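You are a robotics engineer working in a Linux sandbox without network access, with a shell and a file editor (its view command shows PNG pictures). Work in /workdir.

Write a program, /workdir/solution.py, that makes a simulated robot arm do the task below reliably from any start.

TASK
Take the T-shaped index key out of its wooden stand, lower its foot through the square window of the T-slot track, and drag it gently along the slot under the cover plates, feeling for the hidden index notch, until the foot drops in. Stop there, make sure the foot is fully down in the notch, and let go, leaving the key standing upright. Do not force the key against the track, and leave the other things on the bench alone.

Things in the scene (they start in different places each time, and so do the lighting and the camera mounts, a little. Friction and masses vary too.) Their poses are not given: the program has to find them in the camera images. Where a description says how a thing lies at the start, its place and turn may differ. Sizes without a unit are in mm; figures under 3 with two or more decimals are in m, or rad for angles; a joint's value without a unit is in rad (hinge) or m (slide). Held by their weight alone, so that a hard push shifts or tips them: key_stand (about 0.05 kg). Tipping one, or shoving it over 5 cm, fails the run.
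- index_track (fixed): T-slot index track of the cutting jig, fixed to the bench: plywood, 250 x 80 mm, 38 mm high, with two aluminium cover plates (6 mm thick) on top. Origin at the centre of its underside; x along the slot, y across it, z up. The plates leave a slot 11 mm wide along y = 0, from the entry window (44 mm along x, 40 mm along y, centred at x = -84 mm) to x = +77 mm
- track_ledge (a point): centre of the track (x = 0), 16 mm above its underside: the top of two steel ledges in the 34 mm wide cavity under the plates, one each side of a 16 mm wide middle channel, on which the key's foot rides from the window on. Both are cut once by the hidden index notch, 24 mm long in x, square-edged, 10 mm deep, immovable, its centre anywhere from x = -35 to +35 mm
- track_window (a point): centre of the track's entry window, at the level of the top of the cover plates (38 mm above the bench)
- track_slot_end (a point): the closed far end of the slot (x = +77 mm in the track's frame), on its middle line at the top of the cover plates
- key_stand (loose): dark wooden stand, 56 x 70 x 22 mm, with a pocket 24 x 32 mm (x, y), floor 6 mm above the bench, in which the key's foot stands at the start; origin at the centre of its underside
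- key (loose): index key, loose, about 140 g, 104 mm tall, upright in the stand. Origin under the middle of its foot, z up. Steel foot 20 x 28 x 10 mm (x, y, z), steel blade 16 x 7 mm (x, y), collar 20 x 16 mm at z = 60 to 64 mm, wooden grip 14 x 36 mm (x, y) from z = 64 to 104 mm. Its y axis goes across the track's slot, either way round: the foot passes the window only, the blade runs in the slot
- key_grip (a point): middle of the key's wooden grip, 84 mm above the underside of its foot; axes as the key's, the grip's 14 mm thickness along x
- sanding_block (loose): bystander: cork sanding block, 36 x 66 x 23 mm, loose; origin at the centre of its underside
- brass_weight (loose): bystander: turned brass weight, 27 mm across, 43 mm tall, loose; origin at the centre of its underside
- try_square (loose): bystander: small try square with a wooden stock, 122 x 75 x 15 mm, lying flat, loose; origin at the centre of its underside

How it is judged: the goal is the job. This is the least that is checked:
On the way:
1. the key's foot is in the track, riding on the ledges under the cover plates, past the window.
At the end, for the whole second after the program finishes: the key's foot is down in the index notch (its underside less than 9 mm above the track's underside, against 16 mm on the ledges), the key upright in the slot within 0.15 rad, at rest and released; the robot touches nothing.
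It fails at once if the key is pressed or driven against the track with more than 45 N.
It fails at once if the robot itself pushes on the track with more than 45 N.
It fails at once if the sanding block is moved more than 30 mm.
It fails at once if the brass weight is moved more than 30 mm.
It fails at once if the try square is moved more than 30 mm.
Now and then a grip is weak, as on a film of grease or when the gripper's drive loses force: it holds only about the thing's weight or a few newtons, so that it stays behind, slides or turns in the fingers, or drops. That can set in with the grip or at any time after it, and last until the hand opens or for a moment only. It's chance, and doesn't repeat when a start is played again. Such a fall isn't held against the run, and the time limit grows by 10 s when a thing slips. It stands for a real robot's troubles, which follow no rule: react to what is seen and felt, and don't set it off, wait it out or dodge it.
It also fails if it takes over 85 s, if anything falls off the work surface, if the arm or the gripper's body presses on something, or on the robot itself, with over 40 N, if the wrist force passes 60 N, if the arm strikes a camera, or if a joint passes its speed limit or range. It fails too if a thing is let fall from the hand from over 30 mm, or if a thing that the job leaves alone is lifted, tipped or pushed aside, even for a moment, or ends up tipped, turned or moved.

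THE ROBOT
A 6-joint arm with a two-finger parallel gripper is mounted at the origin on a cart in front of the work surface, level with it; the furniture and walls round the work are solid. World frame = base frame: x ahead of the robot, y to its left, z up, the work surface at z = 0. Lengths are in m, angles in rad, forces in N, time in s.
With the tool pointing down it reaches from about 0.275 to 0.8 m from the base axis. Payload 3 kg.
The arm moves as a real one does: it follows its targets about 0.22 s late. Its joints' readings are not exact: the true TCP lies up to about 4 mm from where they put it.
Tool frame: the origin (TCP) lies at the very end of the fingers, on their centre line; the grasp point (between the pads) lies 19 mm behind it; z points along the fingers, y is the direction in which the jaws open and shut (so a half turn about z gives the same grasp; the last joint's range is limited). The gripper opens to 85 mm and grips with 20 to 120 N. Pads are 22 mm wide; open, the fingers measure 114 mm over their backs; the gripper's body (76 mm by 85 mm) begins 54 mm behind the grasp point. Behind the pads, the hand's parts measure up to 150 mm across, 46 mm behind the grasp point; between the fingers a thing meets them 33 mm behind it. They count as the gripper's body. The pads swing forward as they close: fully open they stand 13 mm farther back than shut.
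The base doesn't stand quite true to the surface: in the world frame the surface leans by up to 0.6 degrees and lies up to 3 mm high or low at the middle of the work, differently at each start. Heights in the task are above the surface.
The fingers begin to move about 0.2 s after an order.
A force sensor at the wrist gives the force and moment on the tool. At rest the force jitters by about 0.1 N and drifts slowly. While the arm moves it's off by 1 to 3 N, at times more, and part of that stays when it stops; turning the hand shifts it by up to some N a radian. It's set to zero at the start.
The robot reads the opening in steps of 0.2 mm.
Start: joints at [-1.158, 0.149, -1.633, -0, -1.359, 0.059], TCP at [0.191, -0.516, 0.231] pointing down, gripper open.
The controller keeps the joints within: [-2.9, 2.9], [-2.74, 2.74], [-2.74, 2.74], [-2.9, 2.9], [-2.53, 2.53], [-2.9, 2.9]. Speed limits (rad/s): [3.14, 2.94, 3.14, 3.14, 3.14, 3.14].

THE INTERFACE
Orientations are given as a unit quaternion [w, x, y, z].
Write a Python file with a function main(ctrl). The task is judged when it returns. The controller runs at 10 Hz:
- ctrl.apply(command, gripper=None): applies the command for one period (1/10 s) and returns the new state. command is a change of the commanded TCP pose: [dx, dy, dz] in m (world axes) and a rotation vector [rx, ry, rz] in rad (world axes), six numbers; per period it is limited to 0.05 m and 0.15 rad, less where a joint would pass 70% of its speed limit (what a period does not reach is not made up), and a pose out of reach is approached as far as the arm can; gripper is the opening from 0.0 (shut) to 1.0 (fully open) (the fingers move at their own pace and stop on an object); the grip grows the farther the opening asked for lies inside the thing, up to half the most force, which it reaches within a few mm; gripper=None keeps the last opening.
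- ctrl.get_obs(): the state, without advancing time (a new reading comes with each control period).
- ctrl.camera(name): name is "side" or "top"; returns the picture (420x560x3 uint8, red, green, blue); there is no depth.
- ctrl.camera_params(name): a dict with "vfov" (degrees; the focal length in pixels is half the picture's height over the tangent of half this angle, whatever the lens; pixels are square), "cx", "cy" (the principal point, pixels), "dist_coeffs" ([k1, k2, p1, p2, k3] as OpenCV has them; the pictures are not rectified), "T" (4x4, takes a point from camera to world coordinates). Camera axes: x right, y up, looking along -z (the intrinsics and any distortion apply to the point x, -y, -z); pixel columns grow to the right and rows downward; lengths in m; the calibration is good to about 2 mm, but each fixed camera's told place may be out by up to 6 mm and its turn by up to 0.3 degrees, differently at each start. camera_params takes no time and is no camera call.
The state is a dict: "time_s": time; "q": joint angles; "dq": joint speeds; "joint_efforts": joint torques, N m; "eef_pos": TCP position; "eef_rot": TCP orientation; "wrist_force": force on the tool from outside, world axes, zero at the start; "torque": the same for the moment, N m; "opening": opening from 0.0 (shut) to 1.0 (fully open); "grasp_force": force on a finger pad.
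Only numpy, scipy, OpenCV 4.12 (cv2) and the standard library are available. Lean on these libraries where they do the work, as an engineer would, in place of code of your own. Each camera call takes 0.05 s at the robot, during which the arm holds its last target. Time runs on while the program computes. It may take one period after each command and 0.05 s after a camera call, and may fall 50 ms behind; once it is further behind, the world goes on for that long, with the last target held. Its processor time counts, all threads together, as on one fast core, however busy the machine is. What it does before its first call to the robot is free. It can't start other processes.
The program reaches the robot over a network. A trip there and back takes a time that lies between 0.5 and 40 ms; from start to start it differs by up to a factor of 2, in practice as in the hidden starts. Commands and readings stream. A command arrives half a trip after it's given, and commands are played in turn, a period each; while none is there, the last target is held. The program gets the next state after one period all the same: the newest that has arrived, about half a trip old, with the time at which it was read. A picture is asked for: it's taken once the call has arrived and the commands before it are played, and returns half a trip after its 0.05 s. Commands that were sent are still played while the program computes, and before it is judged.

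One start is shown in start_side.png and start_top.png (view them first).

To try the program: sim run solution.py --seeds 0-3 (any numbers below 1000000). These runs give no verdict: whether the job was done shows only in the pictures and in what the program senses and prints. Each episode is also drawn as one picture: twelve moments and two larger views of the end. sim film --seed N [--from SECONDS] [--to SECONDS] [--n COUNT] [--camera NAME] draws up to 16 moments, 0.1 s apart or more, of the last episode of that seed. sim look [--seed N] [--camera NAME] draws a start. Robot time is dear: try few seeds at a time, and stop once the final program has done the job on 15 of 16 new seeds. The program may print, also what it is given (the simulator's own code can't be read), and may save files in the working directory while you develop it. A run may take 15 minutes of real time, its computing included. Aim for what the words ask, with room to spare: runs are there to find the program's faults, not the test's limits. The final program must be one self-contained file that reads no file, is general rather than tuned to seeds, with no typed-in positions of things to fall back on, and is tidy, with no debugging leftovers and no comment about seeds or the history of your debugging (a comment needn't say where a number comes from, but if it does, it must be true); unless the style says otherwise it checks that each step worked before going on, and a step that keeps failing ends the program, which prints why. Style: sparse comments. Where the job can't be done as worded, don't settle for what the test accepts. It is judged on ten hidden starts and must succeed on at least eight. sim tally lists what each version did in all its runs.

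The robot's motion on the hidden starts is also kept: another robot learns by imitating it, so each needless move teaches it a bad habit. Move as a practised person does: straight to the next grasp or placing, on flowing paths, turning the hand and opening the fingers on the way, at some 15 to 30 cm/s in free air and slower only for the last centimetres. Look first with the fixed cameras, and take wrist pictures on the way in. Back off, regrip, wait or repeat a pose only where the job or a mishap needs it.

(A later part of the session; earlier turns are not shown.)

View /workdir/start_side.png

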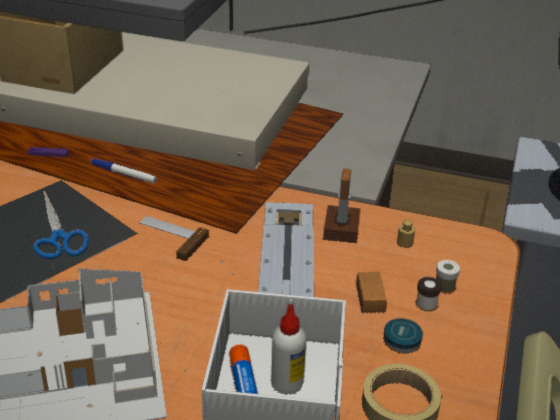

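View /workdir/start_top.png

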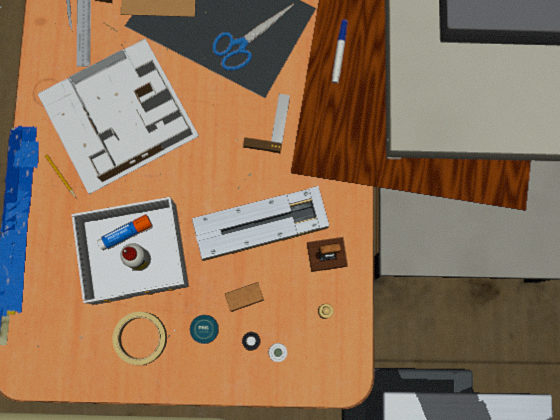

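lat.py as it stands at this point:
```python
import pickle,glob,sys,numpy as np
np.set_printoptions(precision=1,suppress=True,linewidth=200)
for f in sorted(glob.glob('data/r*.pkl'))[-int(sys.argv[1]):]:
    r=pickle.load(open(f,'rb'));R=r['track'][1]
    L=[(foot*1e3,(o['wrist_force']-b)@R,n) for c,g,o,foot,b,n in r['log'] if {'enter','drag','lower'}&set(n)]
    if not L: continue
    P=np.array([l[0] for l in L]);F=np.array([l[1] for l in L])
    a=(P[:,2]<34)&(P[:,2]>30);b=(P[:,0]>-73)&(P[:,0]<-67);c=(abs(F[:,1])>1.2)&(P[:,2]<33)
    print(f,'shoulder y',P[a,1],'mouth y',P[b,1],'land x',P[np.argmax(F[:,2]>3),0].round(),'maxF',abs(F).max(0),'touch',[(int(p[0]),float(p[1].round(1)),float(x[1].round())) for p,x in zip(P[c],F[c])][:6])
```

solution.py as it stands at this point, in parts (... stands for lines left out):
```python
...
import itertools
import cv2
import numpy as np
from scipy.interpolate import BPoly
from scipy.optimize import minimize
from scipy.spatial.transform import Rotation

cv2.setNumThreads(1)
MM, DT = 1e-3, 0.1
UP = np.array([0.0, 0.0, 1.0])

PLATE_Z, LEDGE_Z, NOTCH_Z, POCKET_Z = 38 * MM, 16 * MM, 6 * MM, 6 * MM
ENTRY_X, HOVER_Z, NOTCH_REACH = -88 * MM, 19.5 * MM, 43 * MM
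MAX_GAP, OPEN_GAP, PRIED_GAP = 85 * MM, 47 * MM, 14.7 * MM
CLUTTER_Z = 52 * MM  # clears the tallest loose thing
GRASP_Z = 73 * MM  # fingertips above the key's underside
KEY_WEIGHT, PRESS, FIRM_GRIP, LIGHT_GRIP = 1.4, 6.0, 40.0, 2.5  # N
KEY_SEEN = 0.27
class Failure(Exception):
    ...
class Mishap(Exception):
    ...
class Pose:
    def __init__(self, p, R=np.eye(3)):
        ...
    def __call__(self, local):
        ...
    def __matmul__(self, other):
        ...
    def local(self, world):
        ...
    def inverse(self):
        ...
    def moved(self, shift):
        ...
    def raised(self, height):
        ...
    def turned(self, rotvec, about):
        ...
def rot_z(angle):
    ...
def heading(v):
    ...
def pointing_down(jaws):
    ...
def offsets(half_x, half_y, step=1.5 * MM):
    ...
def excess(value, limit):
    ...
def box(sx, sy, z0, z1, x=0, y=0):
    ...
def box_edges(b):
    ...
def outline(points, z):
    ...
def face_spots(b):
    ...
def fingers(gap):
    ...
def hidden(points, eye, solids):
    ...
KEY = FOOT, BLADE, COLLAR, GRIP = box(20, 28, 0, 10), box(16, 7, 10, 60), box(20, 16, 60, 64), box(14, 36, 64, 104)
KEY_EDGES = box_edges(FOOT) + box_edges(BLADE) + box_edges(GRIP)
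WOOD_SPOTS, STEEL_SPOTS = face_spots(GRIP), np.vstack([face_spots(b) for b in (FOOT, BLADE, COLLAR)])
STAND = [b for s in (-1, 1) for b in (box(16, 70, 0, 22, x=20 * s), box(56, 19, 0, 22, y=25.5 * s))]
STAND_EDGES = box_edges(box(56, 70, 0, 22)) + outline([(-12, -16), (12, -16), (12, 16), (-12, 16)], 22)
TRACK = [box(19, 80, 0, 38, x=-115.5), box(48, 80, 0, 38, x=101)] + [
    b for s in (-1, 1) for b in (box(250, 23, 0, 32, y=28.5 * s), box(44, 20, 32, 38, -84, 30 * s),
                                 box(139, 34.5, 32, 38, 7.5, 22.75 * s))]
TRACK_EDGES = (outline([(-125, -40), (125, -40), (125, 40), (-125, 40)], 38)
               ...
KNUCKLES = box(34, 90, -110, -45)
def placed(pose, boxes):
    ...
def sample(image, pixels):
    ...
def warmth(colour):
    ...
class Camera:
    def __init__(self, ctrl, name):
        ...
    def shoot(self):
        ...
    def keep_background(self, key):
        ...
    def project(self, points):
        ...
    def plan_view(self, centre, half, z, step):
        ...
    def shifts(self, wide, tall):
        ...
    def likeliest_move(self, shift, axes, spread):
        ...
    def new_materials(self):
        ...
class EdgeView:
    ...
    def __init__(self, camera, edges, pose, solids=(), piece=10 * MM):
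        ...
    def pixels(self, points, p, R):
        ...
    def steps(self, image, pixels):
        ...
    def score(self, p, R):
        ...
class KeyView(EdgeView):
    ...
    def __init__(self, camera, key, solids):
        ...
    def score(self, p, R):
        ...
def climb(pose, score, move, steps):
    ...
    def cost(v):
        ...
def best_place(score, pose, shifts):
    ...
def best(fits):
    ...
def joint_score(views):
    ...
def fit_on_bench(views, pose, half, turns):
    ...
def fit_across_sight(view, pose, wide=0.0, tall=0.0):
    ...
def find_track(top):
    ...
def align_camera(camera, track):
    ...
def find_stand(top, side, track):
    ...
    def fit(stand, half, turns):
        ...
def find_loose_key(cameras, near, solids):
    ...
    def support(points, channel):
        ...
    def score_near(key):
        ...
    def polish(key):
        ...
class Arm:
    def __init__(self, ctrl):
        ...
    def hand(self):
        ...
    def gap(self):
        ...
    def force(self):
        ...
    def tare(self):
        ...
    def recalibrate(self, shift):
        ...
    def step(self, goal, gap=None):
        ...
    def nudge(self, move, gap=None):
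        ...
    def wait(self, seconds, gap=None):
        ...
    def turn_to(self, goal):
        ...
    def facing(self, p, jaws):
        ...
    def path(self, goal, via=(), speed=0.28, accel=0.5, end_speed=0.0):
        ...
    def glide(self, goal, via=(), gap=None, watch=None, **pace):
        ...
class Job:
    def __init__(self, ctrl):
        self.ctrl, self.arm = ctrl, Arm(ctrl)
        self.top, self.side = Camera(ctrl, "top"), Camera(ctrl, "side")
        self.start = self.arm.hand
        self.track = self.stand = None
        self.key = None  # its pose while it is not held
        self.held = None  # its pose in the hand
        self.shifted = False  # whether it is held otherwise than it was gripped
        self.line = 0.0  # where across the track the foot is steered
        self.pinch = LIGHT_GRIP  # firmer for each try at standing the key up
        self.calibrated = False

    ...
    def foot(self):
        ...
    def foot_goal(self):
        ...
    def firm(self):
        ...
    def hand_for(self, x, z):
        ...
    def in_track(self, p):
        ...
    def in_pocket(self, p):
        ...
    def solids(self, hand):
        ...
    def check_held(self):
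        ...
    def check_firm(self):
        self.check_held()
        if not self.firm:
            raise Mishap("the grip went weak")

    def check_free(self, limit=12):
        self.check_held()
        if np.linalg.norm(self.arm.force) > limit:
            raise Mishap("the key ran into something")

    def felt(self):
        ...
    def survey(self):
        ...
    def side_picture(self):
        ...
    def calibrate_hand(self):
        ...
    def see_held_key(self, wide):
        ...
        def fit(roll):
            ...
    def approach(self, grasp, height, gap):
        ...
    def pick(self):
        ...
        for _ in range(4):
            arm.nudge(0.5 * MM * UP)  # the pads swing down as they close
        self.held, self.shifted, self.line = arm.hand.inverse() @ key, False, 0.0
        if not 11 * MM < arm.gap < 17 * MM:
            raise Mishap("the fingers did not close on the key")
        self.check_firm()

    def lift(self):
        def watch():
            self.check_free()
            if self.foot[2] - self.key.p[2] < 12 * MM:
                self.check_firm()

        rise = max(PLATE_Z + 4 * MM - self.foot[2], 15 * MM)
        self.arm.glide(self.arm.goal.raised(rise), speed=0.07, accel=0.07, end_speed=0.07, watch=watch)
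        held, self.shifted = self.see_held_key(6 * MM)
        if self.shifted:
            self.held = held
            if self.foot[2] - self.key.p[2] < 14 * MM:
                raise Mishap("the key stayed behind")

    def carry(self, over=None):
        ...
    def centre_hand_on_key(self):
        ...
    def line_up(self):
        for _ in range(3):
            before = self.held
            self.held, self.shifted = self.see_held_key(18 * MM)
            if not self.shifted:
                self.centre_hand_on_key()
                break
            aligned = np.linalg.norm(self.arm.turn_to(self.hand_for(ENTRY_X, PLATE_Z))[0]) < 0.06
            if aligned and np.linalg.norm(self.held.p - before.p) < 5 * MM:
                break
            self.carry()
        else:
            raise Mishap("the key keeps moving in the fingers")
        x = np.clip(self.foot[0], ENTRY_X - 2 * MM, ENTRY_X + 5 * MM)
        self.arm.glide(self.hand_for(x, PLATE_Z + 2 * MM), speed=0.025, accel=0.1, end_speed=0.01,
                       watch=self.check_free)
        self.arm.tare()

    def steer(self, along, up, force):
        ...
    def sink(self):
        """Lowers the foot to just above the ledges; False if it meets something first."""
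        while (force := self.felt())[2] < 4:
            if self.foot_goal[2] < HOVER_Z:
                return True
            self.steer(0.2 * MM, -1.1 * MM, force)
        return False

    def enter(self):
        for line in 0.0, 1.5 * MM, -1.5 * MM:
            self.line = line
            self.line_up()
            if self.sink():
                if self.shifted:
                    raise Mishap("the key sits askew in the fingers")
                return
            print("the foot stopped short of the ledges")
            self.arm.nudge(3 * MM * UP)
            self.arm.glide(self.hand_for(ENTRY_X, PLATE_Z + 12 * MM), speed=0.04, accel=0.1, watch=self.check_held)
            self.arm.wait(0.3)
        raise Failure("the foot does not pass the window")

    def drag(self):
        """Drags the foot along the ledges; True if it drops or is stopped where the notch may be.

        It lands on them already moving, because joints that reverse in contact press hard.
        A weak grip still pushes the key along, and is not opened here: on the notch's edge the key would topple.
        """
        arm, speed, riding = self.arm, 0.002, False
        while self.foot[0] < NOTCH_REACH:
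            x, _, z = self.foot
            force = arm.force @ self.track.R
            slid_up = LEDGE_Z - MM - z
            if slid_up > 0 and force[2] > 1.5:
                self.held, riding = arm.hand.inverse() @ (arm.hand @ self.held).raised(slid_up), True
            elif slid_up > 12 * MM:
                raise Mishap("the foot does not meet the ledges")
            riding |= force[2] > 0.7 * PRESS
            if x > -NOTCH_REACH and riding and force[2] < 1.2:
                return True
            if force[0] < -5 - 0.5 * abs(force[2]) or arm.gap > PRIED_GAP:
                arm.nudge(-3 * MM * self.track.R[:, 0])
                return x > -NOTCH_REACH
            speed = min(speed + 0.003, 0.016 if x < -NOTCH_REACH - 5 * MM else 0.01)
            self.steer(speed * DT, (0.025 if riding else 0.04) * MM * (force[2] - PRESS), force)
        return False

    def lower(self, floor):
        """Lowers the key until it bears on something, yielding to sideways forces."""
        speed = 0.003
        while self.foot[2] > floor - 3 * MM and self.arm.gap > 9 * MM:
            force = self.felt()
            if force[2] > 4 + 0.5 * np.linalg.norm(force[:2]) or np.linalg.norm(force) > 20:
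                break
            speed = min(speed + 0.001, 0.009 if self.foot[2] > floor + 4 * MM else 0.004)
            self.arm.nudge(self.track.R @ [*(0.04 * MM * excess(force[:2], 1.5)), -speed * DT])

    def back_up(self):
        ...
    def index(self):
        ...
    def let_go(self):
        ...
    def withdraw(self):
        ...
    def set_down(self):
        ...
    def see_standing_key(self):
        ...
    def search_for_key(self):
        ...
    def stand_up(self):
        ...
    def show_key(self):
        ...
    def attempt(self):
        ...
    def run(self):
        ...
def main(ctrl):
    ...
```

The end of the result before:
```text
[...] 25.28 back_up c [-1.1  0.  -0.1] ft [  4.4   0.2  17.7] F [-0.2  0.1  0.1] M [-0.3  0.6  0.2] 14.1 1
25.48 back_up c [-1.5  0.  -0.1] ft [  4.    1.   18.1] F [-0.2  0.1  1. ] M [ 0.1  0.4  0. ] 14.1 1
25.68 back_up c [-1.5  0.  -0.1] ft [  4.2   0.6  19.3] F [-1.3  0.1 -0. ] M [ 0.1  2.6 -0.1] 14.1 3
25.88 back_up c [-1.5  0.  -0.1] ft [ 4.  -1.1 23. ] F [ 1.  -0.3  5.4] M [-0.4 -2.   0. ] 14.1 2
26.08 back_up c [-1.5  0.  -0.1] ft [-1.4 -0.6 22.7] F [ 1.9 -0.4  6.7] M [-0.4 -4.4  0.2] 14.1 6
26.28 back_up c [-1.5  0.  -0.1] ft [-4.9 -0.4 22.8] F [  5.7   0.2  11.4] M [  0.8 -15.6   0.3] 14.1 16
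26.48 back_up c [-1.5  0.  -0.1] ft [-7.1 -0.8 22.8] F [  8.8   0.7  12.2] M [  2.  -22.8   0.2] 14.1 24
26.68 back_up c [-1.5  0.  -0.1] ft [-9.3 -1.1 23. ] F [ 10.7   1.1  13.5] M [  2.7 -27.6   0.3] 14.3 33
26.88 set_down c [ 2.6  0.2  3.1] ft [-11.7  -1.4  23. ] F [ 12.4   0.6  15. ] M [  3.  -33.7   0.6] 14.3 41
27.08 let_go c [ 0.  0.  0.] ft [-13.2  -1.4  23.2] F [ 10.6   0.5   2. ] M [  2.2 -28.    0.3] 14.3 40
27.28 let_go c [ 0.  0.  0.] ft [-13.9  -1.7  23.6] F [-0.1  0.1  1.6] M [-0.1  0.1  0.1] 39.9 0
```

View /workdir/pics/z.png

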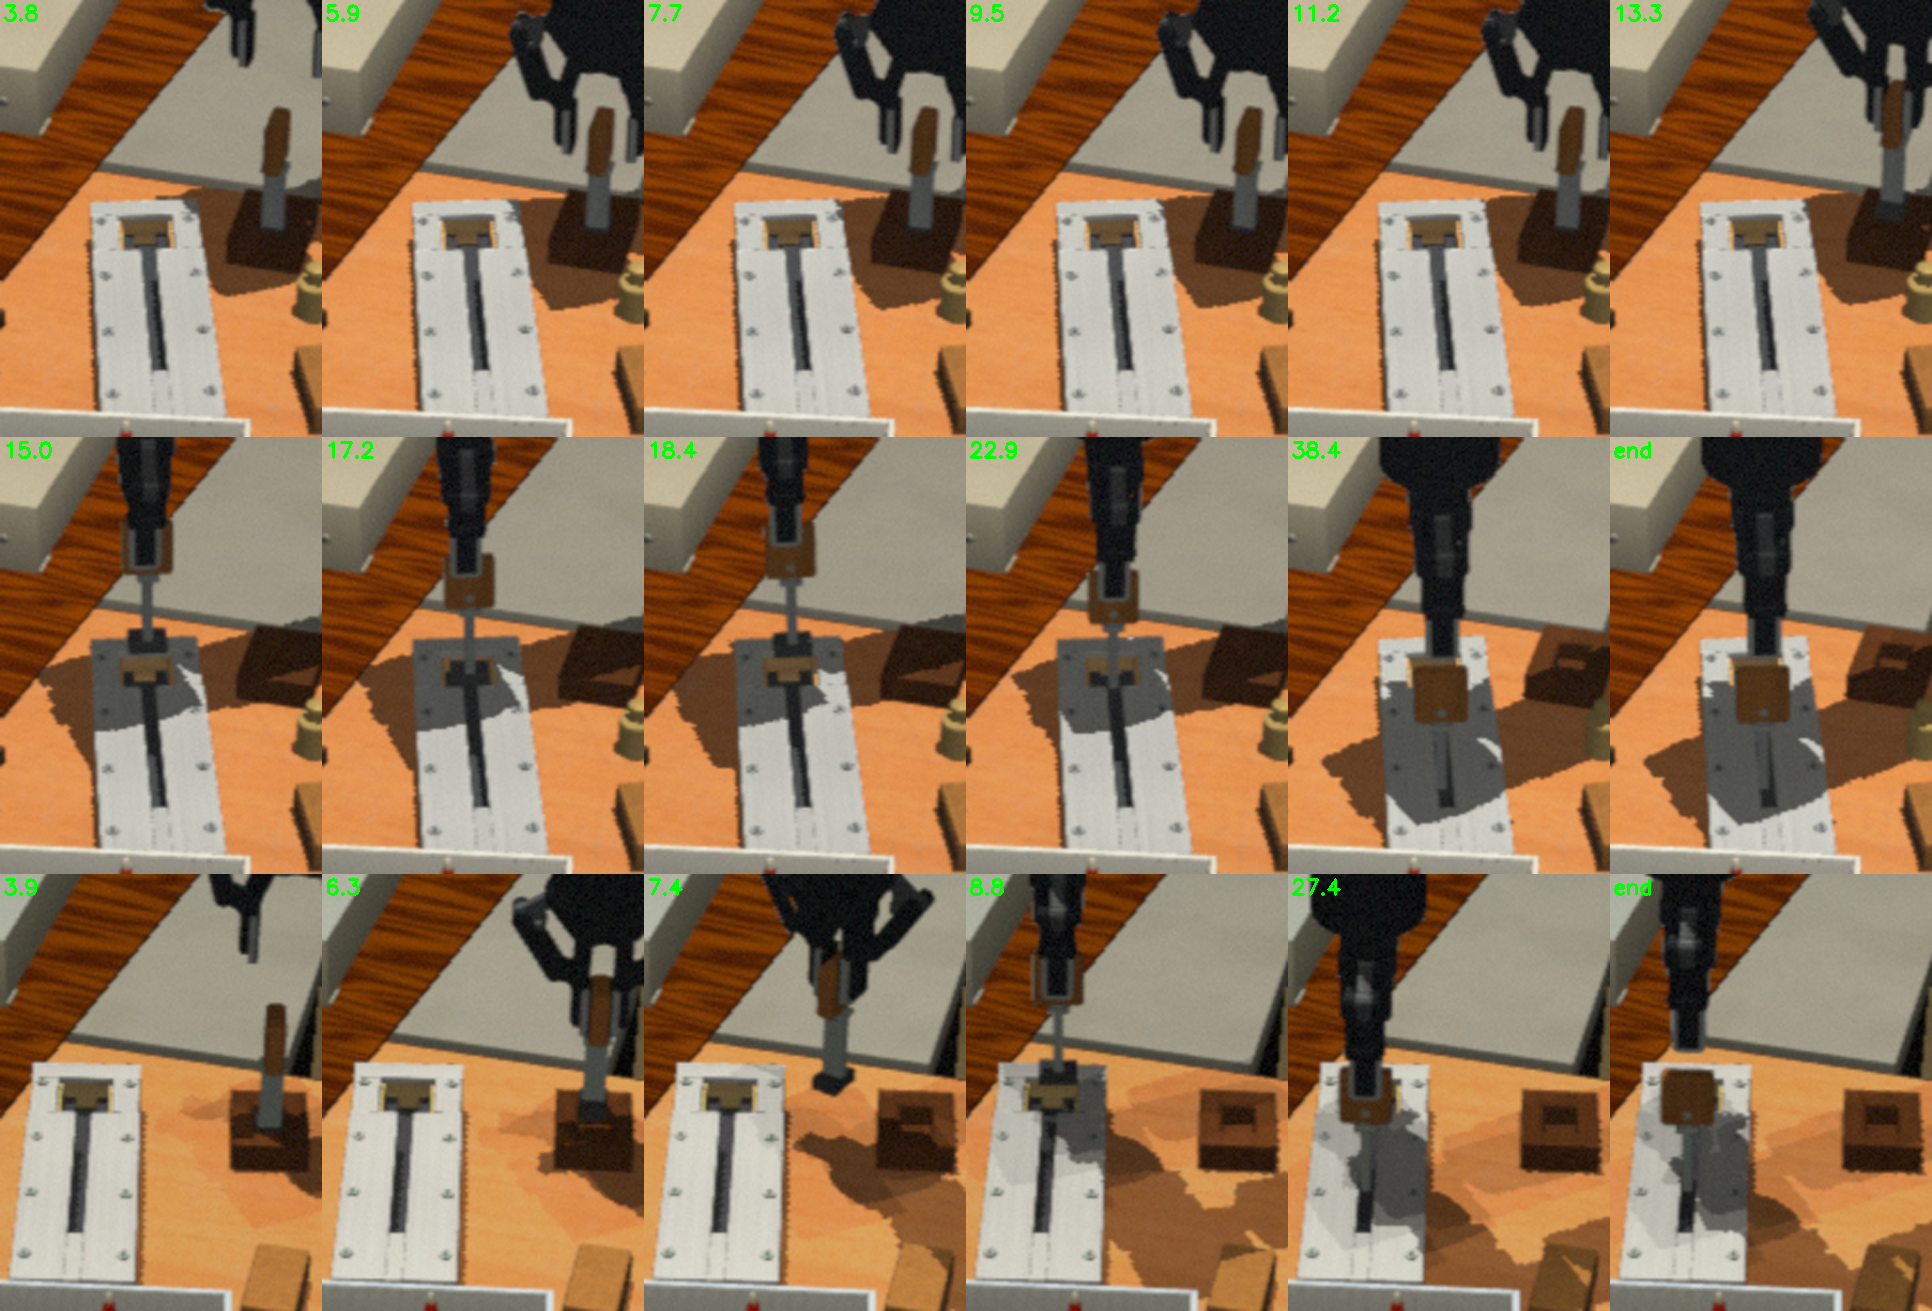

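```bash
cd /workdir; python3 - <<'E'
s=open('solution.py').read()
def rep(a,b):
    global s
    assert s.count(a)==1,a
    s=s.replace(a,b)
rep('''    def lift(self):
        def watch():
            self.check_free()
''','''    def lift(self):
        load = np.linalg.norm(self.arm.force)

        def watch():
            self.check_free(load + 15)
''')
rep('''                self.check_held()
                self.held, self.shifted = self.see_held_key(12 * MM)
                return self.carry()
''','''                self.check_held()
                self.shifted = True
                self.held, _ = self.see_held_key(18 * MM)
                return self.carry()
''')
rep('''            if not self.shifted:
                self.centre_hand_on_key()
                break
''','''            if not self.shifted:
                self.centre_hand_on_key()
                break
            if self.foot[2] < SHOULDER_Z - 4 * MM and abs(self.foot[1]) < 3 * MM:
                raise Mishap("the key has slid down into the window")
''')
rep("self.steer(0.2 * MM, -1.1 * MM, force)","self.steer(0.2 * MM, (-1.1 if self.firm else -0.6) * MM, force)")
rep('''            if self.sink():
                if self.shifted:
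                    raise Mishap("the key sits askew in the fingers")
                return
''','''            hovering = self.sink()
            if hovering and not self.shifted:
                return
            if hovering or self.foot[2] < SHOULDER_Z - 6 * MM:
                raise Mishap("the key has shifted in the fingers")
''')
rep("PLATE_Z, LEDGE_Z, NOTCH_Z, POCKET_Z = 38 * MM, 16 * MM, 6 * MM, 6 * MM","PLATE_Z, SHOULDER_Z, LEDGE_Z, NOTCH_Z, POCKET_Z = np.array([38, 32, 16, 6, 6]) * MM")
i=s.index("            slid_up = LEDGE_Z");j=s.index("            if force[0] < -5")
s=s[:i]+'''            if force[2] > 0.7 * PRESS or (force[2] > 1.5 and z < LEDGE_Z - MM):
                riding = True
                self.held = arm.hand.inverse() @ (arm.hand @ self.held).raised(excess(LEDGE_Z - z, MM))
            elif force[2] < 1.2:
                if riding and x > -NOTCH_REACH:
                    return True
                riding = False
            if z < LEDGE_Z - 12 * MM:
                raise Mishap("the foot does not meet the ledges")
'''+s[j:]
rep("if force[2] > 4 + 0.5 * np.linalg.norm(force[:2]) or","if force[2] > (4 if self.firm else 8) + 0.5 * np.linalg.norm(force[:2]) or")
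rep('''        self.shifted = False  # whether it is held otherwise than it was gripped''','''        self.shifted = False  # whether it may have moved in the fingers''')
open('solution.py','w').write(s)
E
cat solution.py rec.py > dev.py; sim run dev.py --seeds 18-27 | grep -v -e drawn -e peaks_; python3 lat.py 10
```

```text
seed 18: ran (23.32 s, 0.19 s of it while the program computed)
  peaks (forces smoothed over 0.04 s; joint_speed as a share of its limit): {'wrist_N': 11.4, 'joint_speed': 0.4}
  printed:
    data/r219931558.pkl
    3.8 calibrate_hand [4.  0.4 0.4]
    6.2 see_held_key [-117.    97.7   33.1] z[ 0. -0.  1.] -> [-117.1   98.    33.1] z[ 0. -0.  1.] False
    7.9 see_held_key [-85.    0.2  55.8] z[-0.    0.01  1.  ] -> [-83.5   3.5  55.6] z[-0.    0.01  1.  ] False
    20.6 index [20.  -0.3  6.6]
    21.9 see_standing_key [20.5 -1.   6. ] z[0. 0. 1.]
    21.9 done: the key stands in the notch
seed 19: ran (24.5 s, 0.23 s of it while the program computed)
  peaks (forces smoothed over 0.04 s; joint_speed as a share of its limit): {'wrist_N': 6.44, 'joint_speed': 0.43}
  printed:
    data/r219934874.pkl
    3.9 calibrate_hand [ 6.2 -0.5  1.4]
    6.4 see_held_key [-91.5 125.9  33.1] z[ 0. -0.  1.] -> [-89.4 123.9  32.9] z[ 0. -0.  1.] False
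    8.4 see_held_key [-84.6   0.3  55.7] z[-0.    0.01  1.  ] -> [-78.9  -9.   54.8] z[-0.    0.01  1.  ] False
    21.8 index [25.4 -0.6  6.4]
    23.1 see_standing_key [23.1  1.2  6. ] z[0. 0. 1.]
    23.1 done: the key stands in the notch
seed 20: ran (21.36 s, 0.22 s of it while the program computed)
  peaks (forces smoothed over 0.04 s; joint_speed as a share of its limit): {'wrist_N': 6.84, 'joint_speed': 0.44}
  printed:
    data/r219929333.pkl
    3.9 calibrate_hand [ 0.7 -6.7  3.8]
    6.4 see_held_key [-164.7  -17.1   32.7] z[ 0. -0.  1.] -> [-166.6  -17.5   32.9] z[ 0. -0.  1.] False
    8.4 see_held_key [-87.    0.2  55.8] z[-0.01  0.    1.  ] -> [-91.2  -2.7  56.6] z[-0.01  0.    1.  ] False
    18.6 index [-9.2 -0.9  5.8]
    20.0 see_standing_key [-3.7  1.6  6. ] z[0. 0. 1.]
    20.0 done: the key stands in the notch
seed 21: ran (21.2 s, 0.21 s of it while the program computed)
  peaks (forces smoothed over 0.04 s; joint_speed as a share of its limit): {'wrist_N': 8.57, 'joint_speed': 0.38}
  printed:
    data/r219929795.pkl
    3.9 calibrate_hand [8.3 0.8 0.8]
    6.4 see_held_key [-169.9   -5.2   32.5] z[ 0. -0.  1.] -> [-170.8   -5.1   32.6] z[ 0. -0.  1.] False
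    8.3 see_held_key [-88.3  -0.7  55.8] z[-0.    0.01  1.  ] -> [-87.5  -4.9  55.8] z[-0.    0.01  1.  ] False
    18.4 index [-10.8  -0.5   5.6]
    19.8 see_standing_key [-9.7 -1.4  6. ] z[0. 0. 1.]
    19.8 done: the key stands in the notch
seed 22: ran (19.14 s, 0.22 s of it while the program computed)
  peaks (forces smoothed over 0.04 s; joint_speed as a share of its limit): {'wrist_N': 7.9, 'joint_speed': 0.34}
  printed:
    data/r219948354.pkl
    3.8 calibrate_hand [ 1.2 -6.6  4. ]
    6.3 see_held_key [-167.3  -39.6   33. ] z[ 0. -0.  1.] -> [-167.9  -40.5   33.1] z[ 0. -0.  1.] False
    7.9 see_held_key [-87.8  -0.8  56.3] z[-0.  0.  1.] -> [-87.3  -5.7  56.5] z[-0.  0.  1.] False
    16.4 index [-25.8  -1.1   5.9]
    17.8 see_standing_key [-25.   -0.8   6. ] z[0. 0. 1.]
    17.8 done: the key stands in the notch
seed 23: stopped at 0.63 s: the program stopped with an error, or used up its computing time (0.63 s, 0.48 s of it while the program computed)
  peaks (forces smoothed over 0.04 s; joint_speed as a share of its limit): {'wrist_N': 0.02, 'joint_speed': 0.0}
  printed:
    Traceback (most recent call last):
      File "/workdir/dev.py", line 946, in main
        rec['track'] = (j.track.p, j.track.R); rec['stand'] = (j.stand.p, j.stand.R); rec['offset'] = j.arm.offset
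                                                               ^^^^^^^^^
    AttributeError: 'NoneType' object has no attribute 'p'
seed 24: ran (19.07 s, 0.21 s of it while the program computed)
  peaks (forces smoothed over 0.04 s; joint_speed as a share of its limit): {'wrist_N': 8.28, 'joint_speed': 0.39}
  printed:
    data/r219950154.pkl
    3.9 calibrate_hand [-2.1  1.6 -1.2]
    6.3 see_held_key [-99.7  94.2  33.1] z[ 0. -0.  1.] -> [-98.9  95.2  33. ] z[ 0. -0.  1.] False
    8.1 see_held_key [-87.3  -0.3  55.5] z[-0.  0.  1.] -> [-82.8   7.1  54.7] z[-0.  0.  1.] False
    16.3 index [-26.2  -0.5   6.6]
    17.7 see_standing_key [-22.8   1.    6. ] z[0. 0. 1.]
    17.7 done: the key stands in the notch
seed 25: ran (20.81 s, 0.48 s of it while the program computed)
  peaks (forces smoothed over 0.04 s; joint_speed as a share of its limit): {'wrist_N': 8.34, 'joint_speed': 0.46}
  printed:
    data/r219955269.pkl
    4.2 calibrate_hand [-3.9 -5.7  2.5]
    6.7 see_held_key [-169.1  -26.3   32.8] z[-0. -0.  1.] -> [-168.2  -26.    32.6] z[-0. -0.  1.] False
    8.2 see_held_key [-86.9  -0.1  56.7] z[-0.01  0.    1.  ] -> [-86.3   1.8  56.5] z[-0.01  0.    1.  ] False
    18.1 index [-12.3  -0.3   5.7]
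    19.4 see_standing_key [-9.1  1.   6. ] z[0. 0. 1.]
    19.4 done: the key stands in the notch
seed 26: ran (48.59 s, 2.52 s of it while the program computed)
  peaks (forces smoothed over 0.04 s; joint_speed as a share of its limit): {'wrist_N': 29.81, 'joint_speed': 0.36}
  printed:
    data/r219987006.pkl
    3.8 calibrate_hand [-3.3 -5.7  2.7]
    6.3 see_held_key [-170.1   13.5   33.1] z[ 0. -0.  1.] -> [-168.4   11.3   32.9] z[ 0. -0.  1.] False
    8.2 the key is not to be seen in the hand
    10.6 see_standing_key None
    14.3 search_for_key [-80.3  -7.2  40.7] z[ 0.02  1.   -0.01]
    24.9 see_held_key [-86.   -2.5  61.6] z[-0.  0.  1.] -> [-86.4 -51.6  73. ] z[-0.    0.56  0.83] True
    26.3 see_held_key [-90.5  -1.9  52. ] z[0.   0.02 1.  ] -> [-90.4  -4.8  51.5] z[0.   0.06 1.  ] True
    28.7 the key has shifted in the fingers
    31.2 see_standing_key [-75.    1.7  16. ] z[0. 0. 1.]
    35.9 the key ran into something
    36.4 see_standing_key [-76.1  -1.3  16. ] z[0. 0. 1.]
    45.8 index [-25.7  -0.2   2.7]
    47.2 see_standing_key [-22.1   0.8   6. ] z[0. 0. 1.]
    47.2 done: the key stands in the notch
seed 27: ran (24.32 s, 0.19 s of it while the program computed)
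  peaks (forces smoothed over 0.04 s; joint_speed as a share of its limit): {'wrist_N': 12.16, 'joint_speed': 0.41}
  printed:
    data/r219967621.pkl
    3.8 calibrate_hand [ 4.4 -3.1  2.4]
    6.3 see_held_key [-116.8   70.8   32.7] z[ 0. -0.  1.] -> [-117.    70.6   32.7] z[ 0. -0.  1.] False
    8.3 see_held_key [-83.5   1.5  55.2] z[-0.  0.  1.] -> [-84.8   1.5  55.4] z[-0.  0.  1.] False
    21.6 index [25.4 -0.3  7.1]
    22.9 see_standing_key [25.3 -1.1  6. ] z[0. 0. 1.]
    22.9 done: the key stands in the notch
10 run
data/r219859512.pkl shoulder y [-1.1  0.7  1.4] mouth y [-0.1  0.2  0.3] land x -86.0 maxF [ 1.9  3.2 41.5] touch [(-85, 1.4, 1.0), (20, -1.1, 1.0), (20, -1.5, 2.0)]
data/r219929333.pkl shoulder y [-0.2  0.1  0.2] mouth y [-0.9 -0.8 -0.4 -0.5] land x -64.0 maxF [2.  4.3 8.3] touch [(-85, 0.6, -2.0), (-85, 1.1, -4.0), (-84, 1.3, -3.0), (-10, 0.3, -1.0)]
data/r219929795.pkl shoulder y [-0.3 -0.1 -0. ] mouth y [-0.3  0.1  0.3  0.2] land x -59.0 maxF [1.9 0.9 8.4] touch []
data/r219931558.pkl shoulder y [-0.2  0.  -0.1] mouth y [1.3 1.  0.9] land x -76.0 maxF [ 2.6  0.9 13.3] touch []
data/r219934874.pkl shoulder y [-0.2  0.2  0.2] mouth y [ 1.7  0.6 -0.3] land x -75.0 maxF [1.7 1.4 8.8] touch [(25, -0.6, 1.0)]
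data/r219948354.pkl shoulder y [-0.2 -0.1 -0.3] mouth y [-0.9 -0.7 -0.2 -0.2] land x -61.0 maxF [2.3 3.1 8.6] touch [(-83, 0.8, -3.0), (-83, 1.3, -3.0)]
data/r219950154.pkl shoulder y [-0.4 -0.4 -0.6] mouth y [ 0.9 -0.1 -0.5 -0.4] land x -59.0 maxF [2.  1.1 8.5] touch []
data/r219955269.pkl shoulder y [ 0.3  0.1 -0.1 -0.4] mouth y [-0.5 -0.2 -0.1] land x -58.0 maxF [2.1 0.7 8. ] touch []
data/r219967621.pkl shoulder y [ 0.  -0.3 -0.6 -0.5] mouth y [0.7 0.8 0.8] land x -79.0 maxF [ 2.2  1.6 12.2] touch [(-78, 1.7, 2.0), (25, -0.3, 1.0)]
data/r219987006.pkl shoulder y [-0.4 -0.8 -1.2 -1.6] mouth y [-0.2 -0.3 -0.3] land x -88.0 maxF [ 1.3  2.5 11.9] touch [(-51, -1.0, -1.0)]
```

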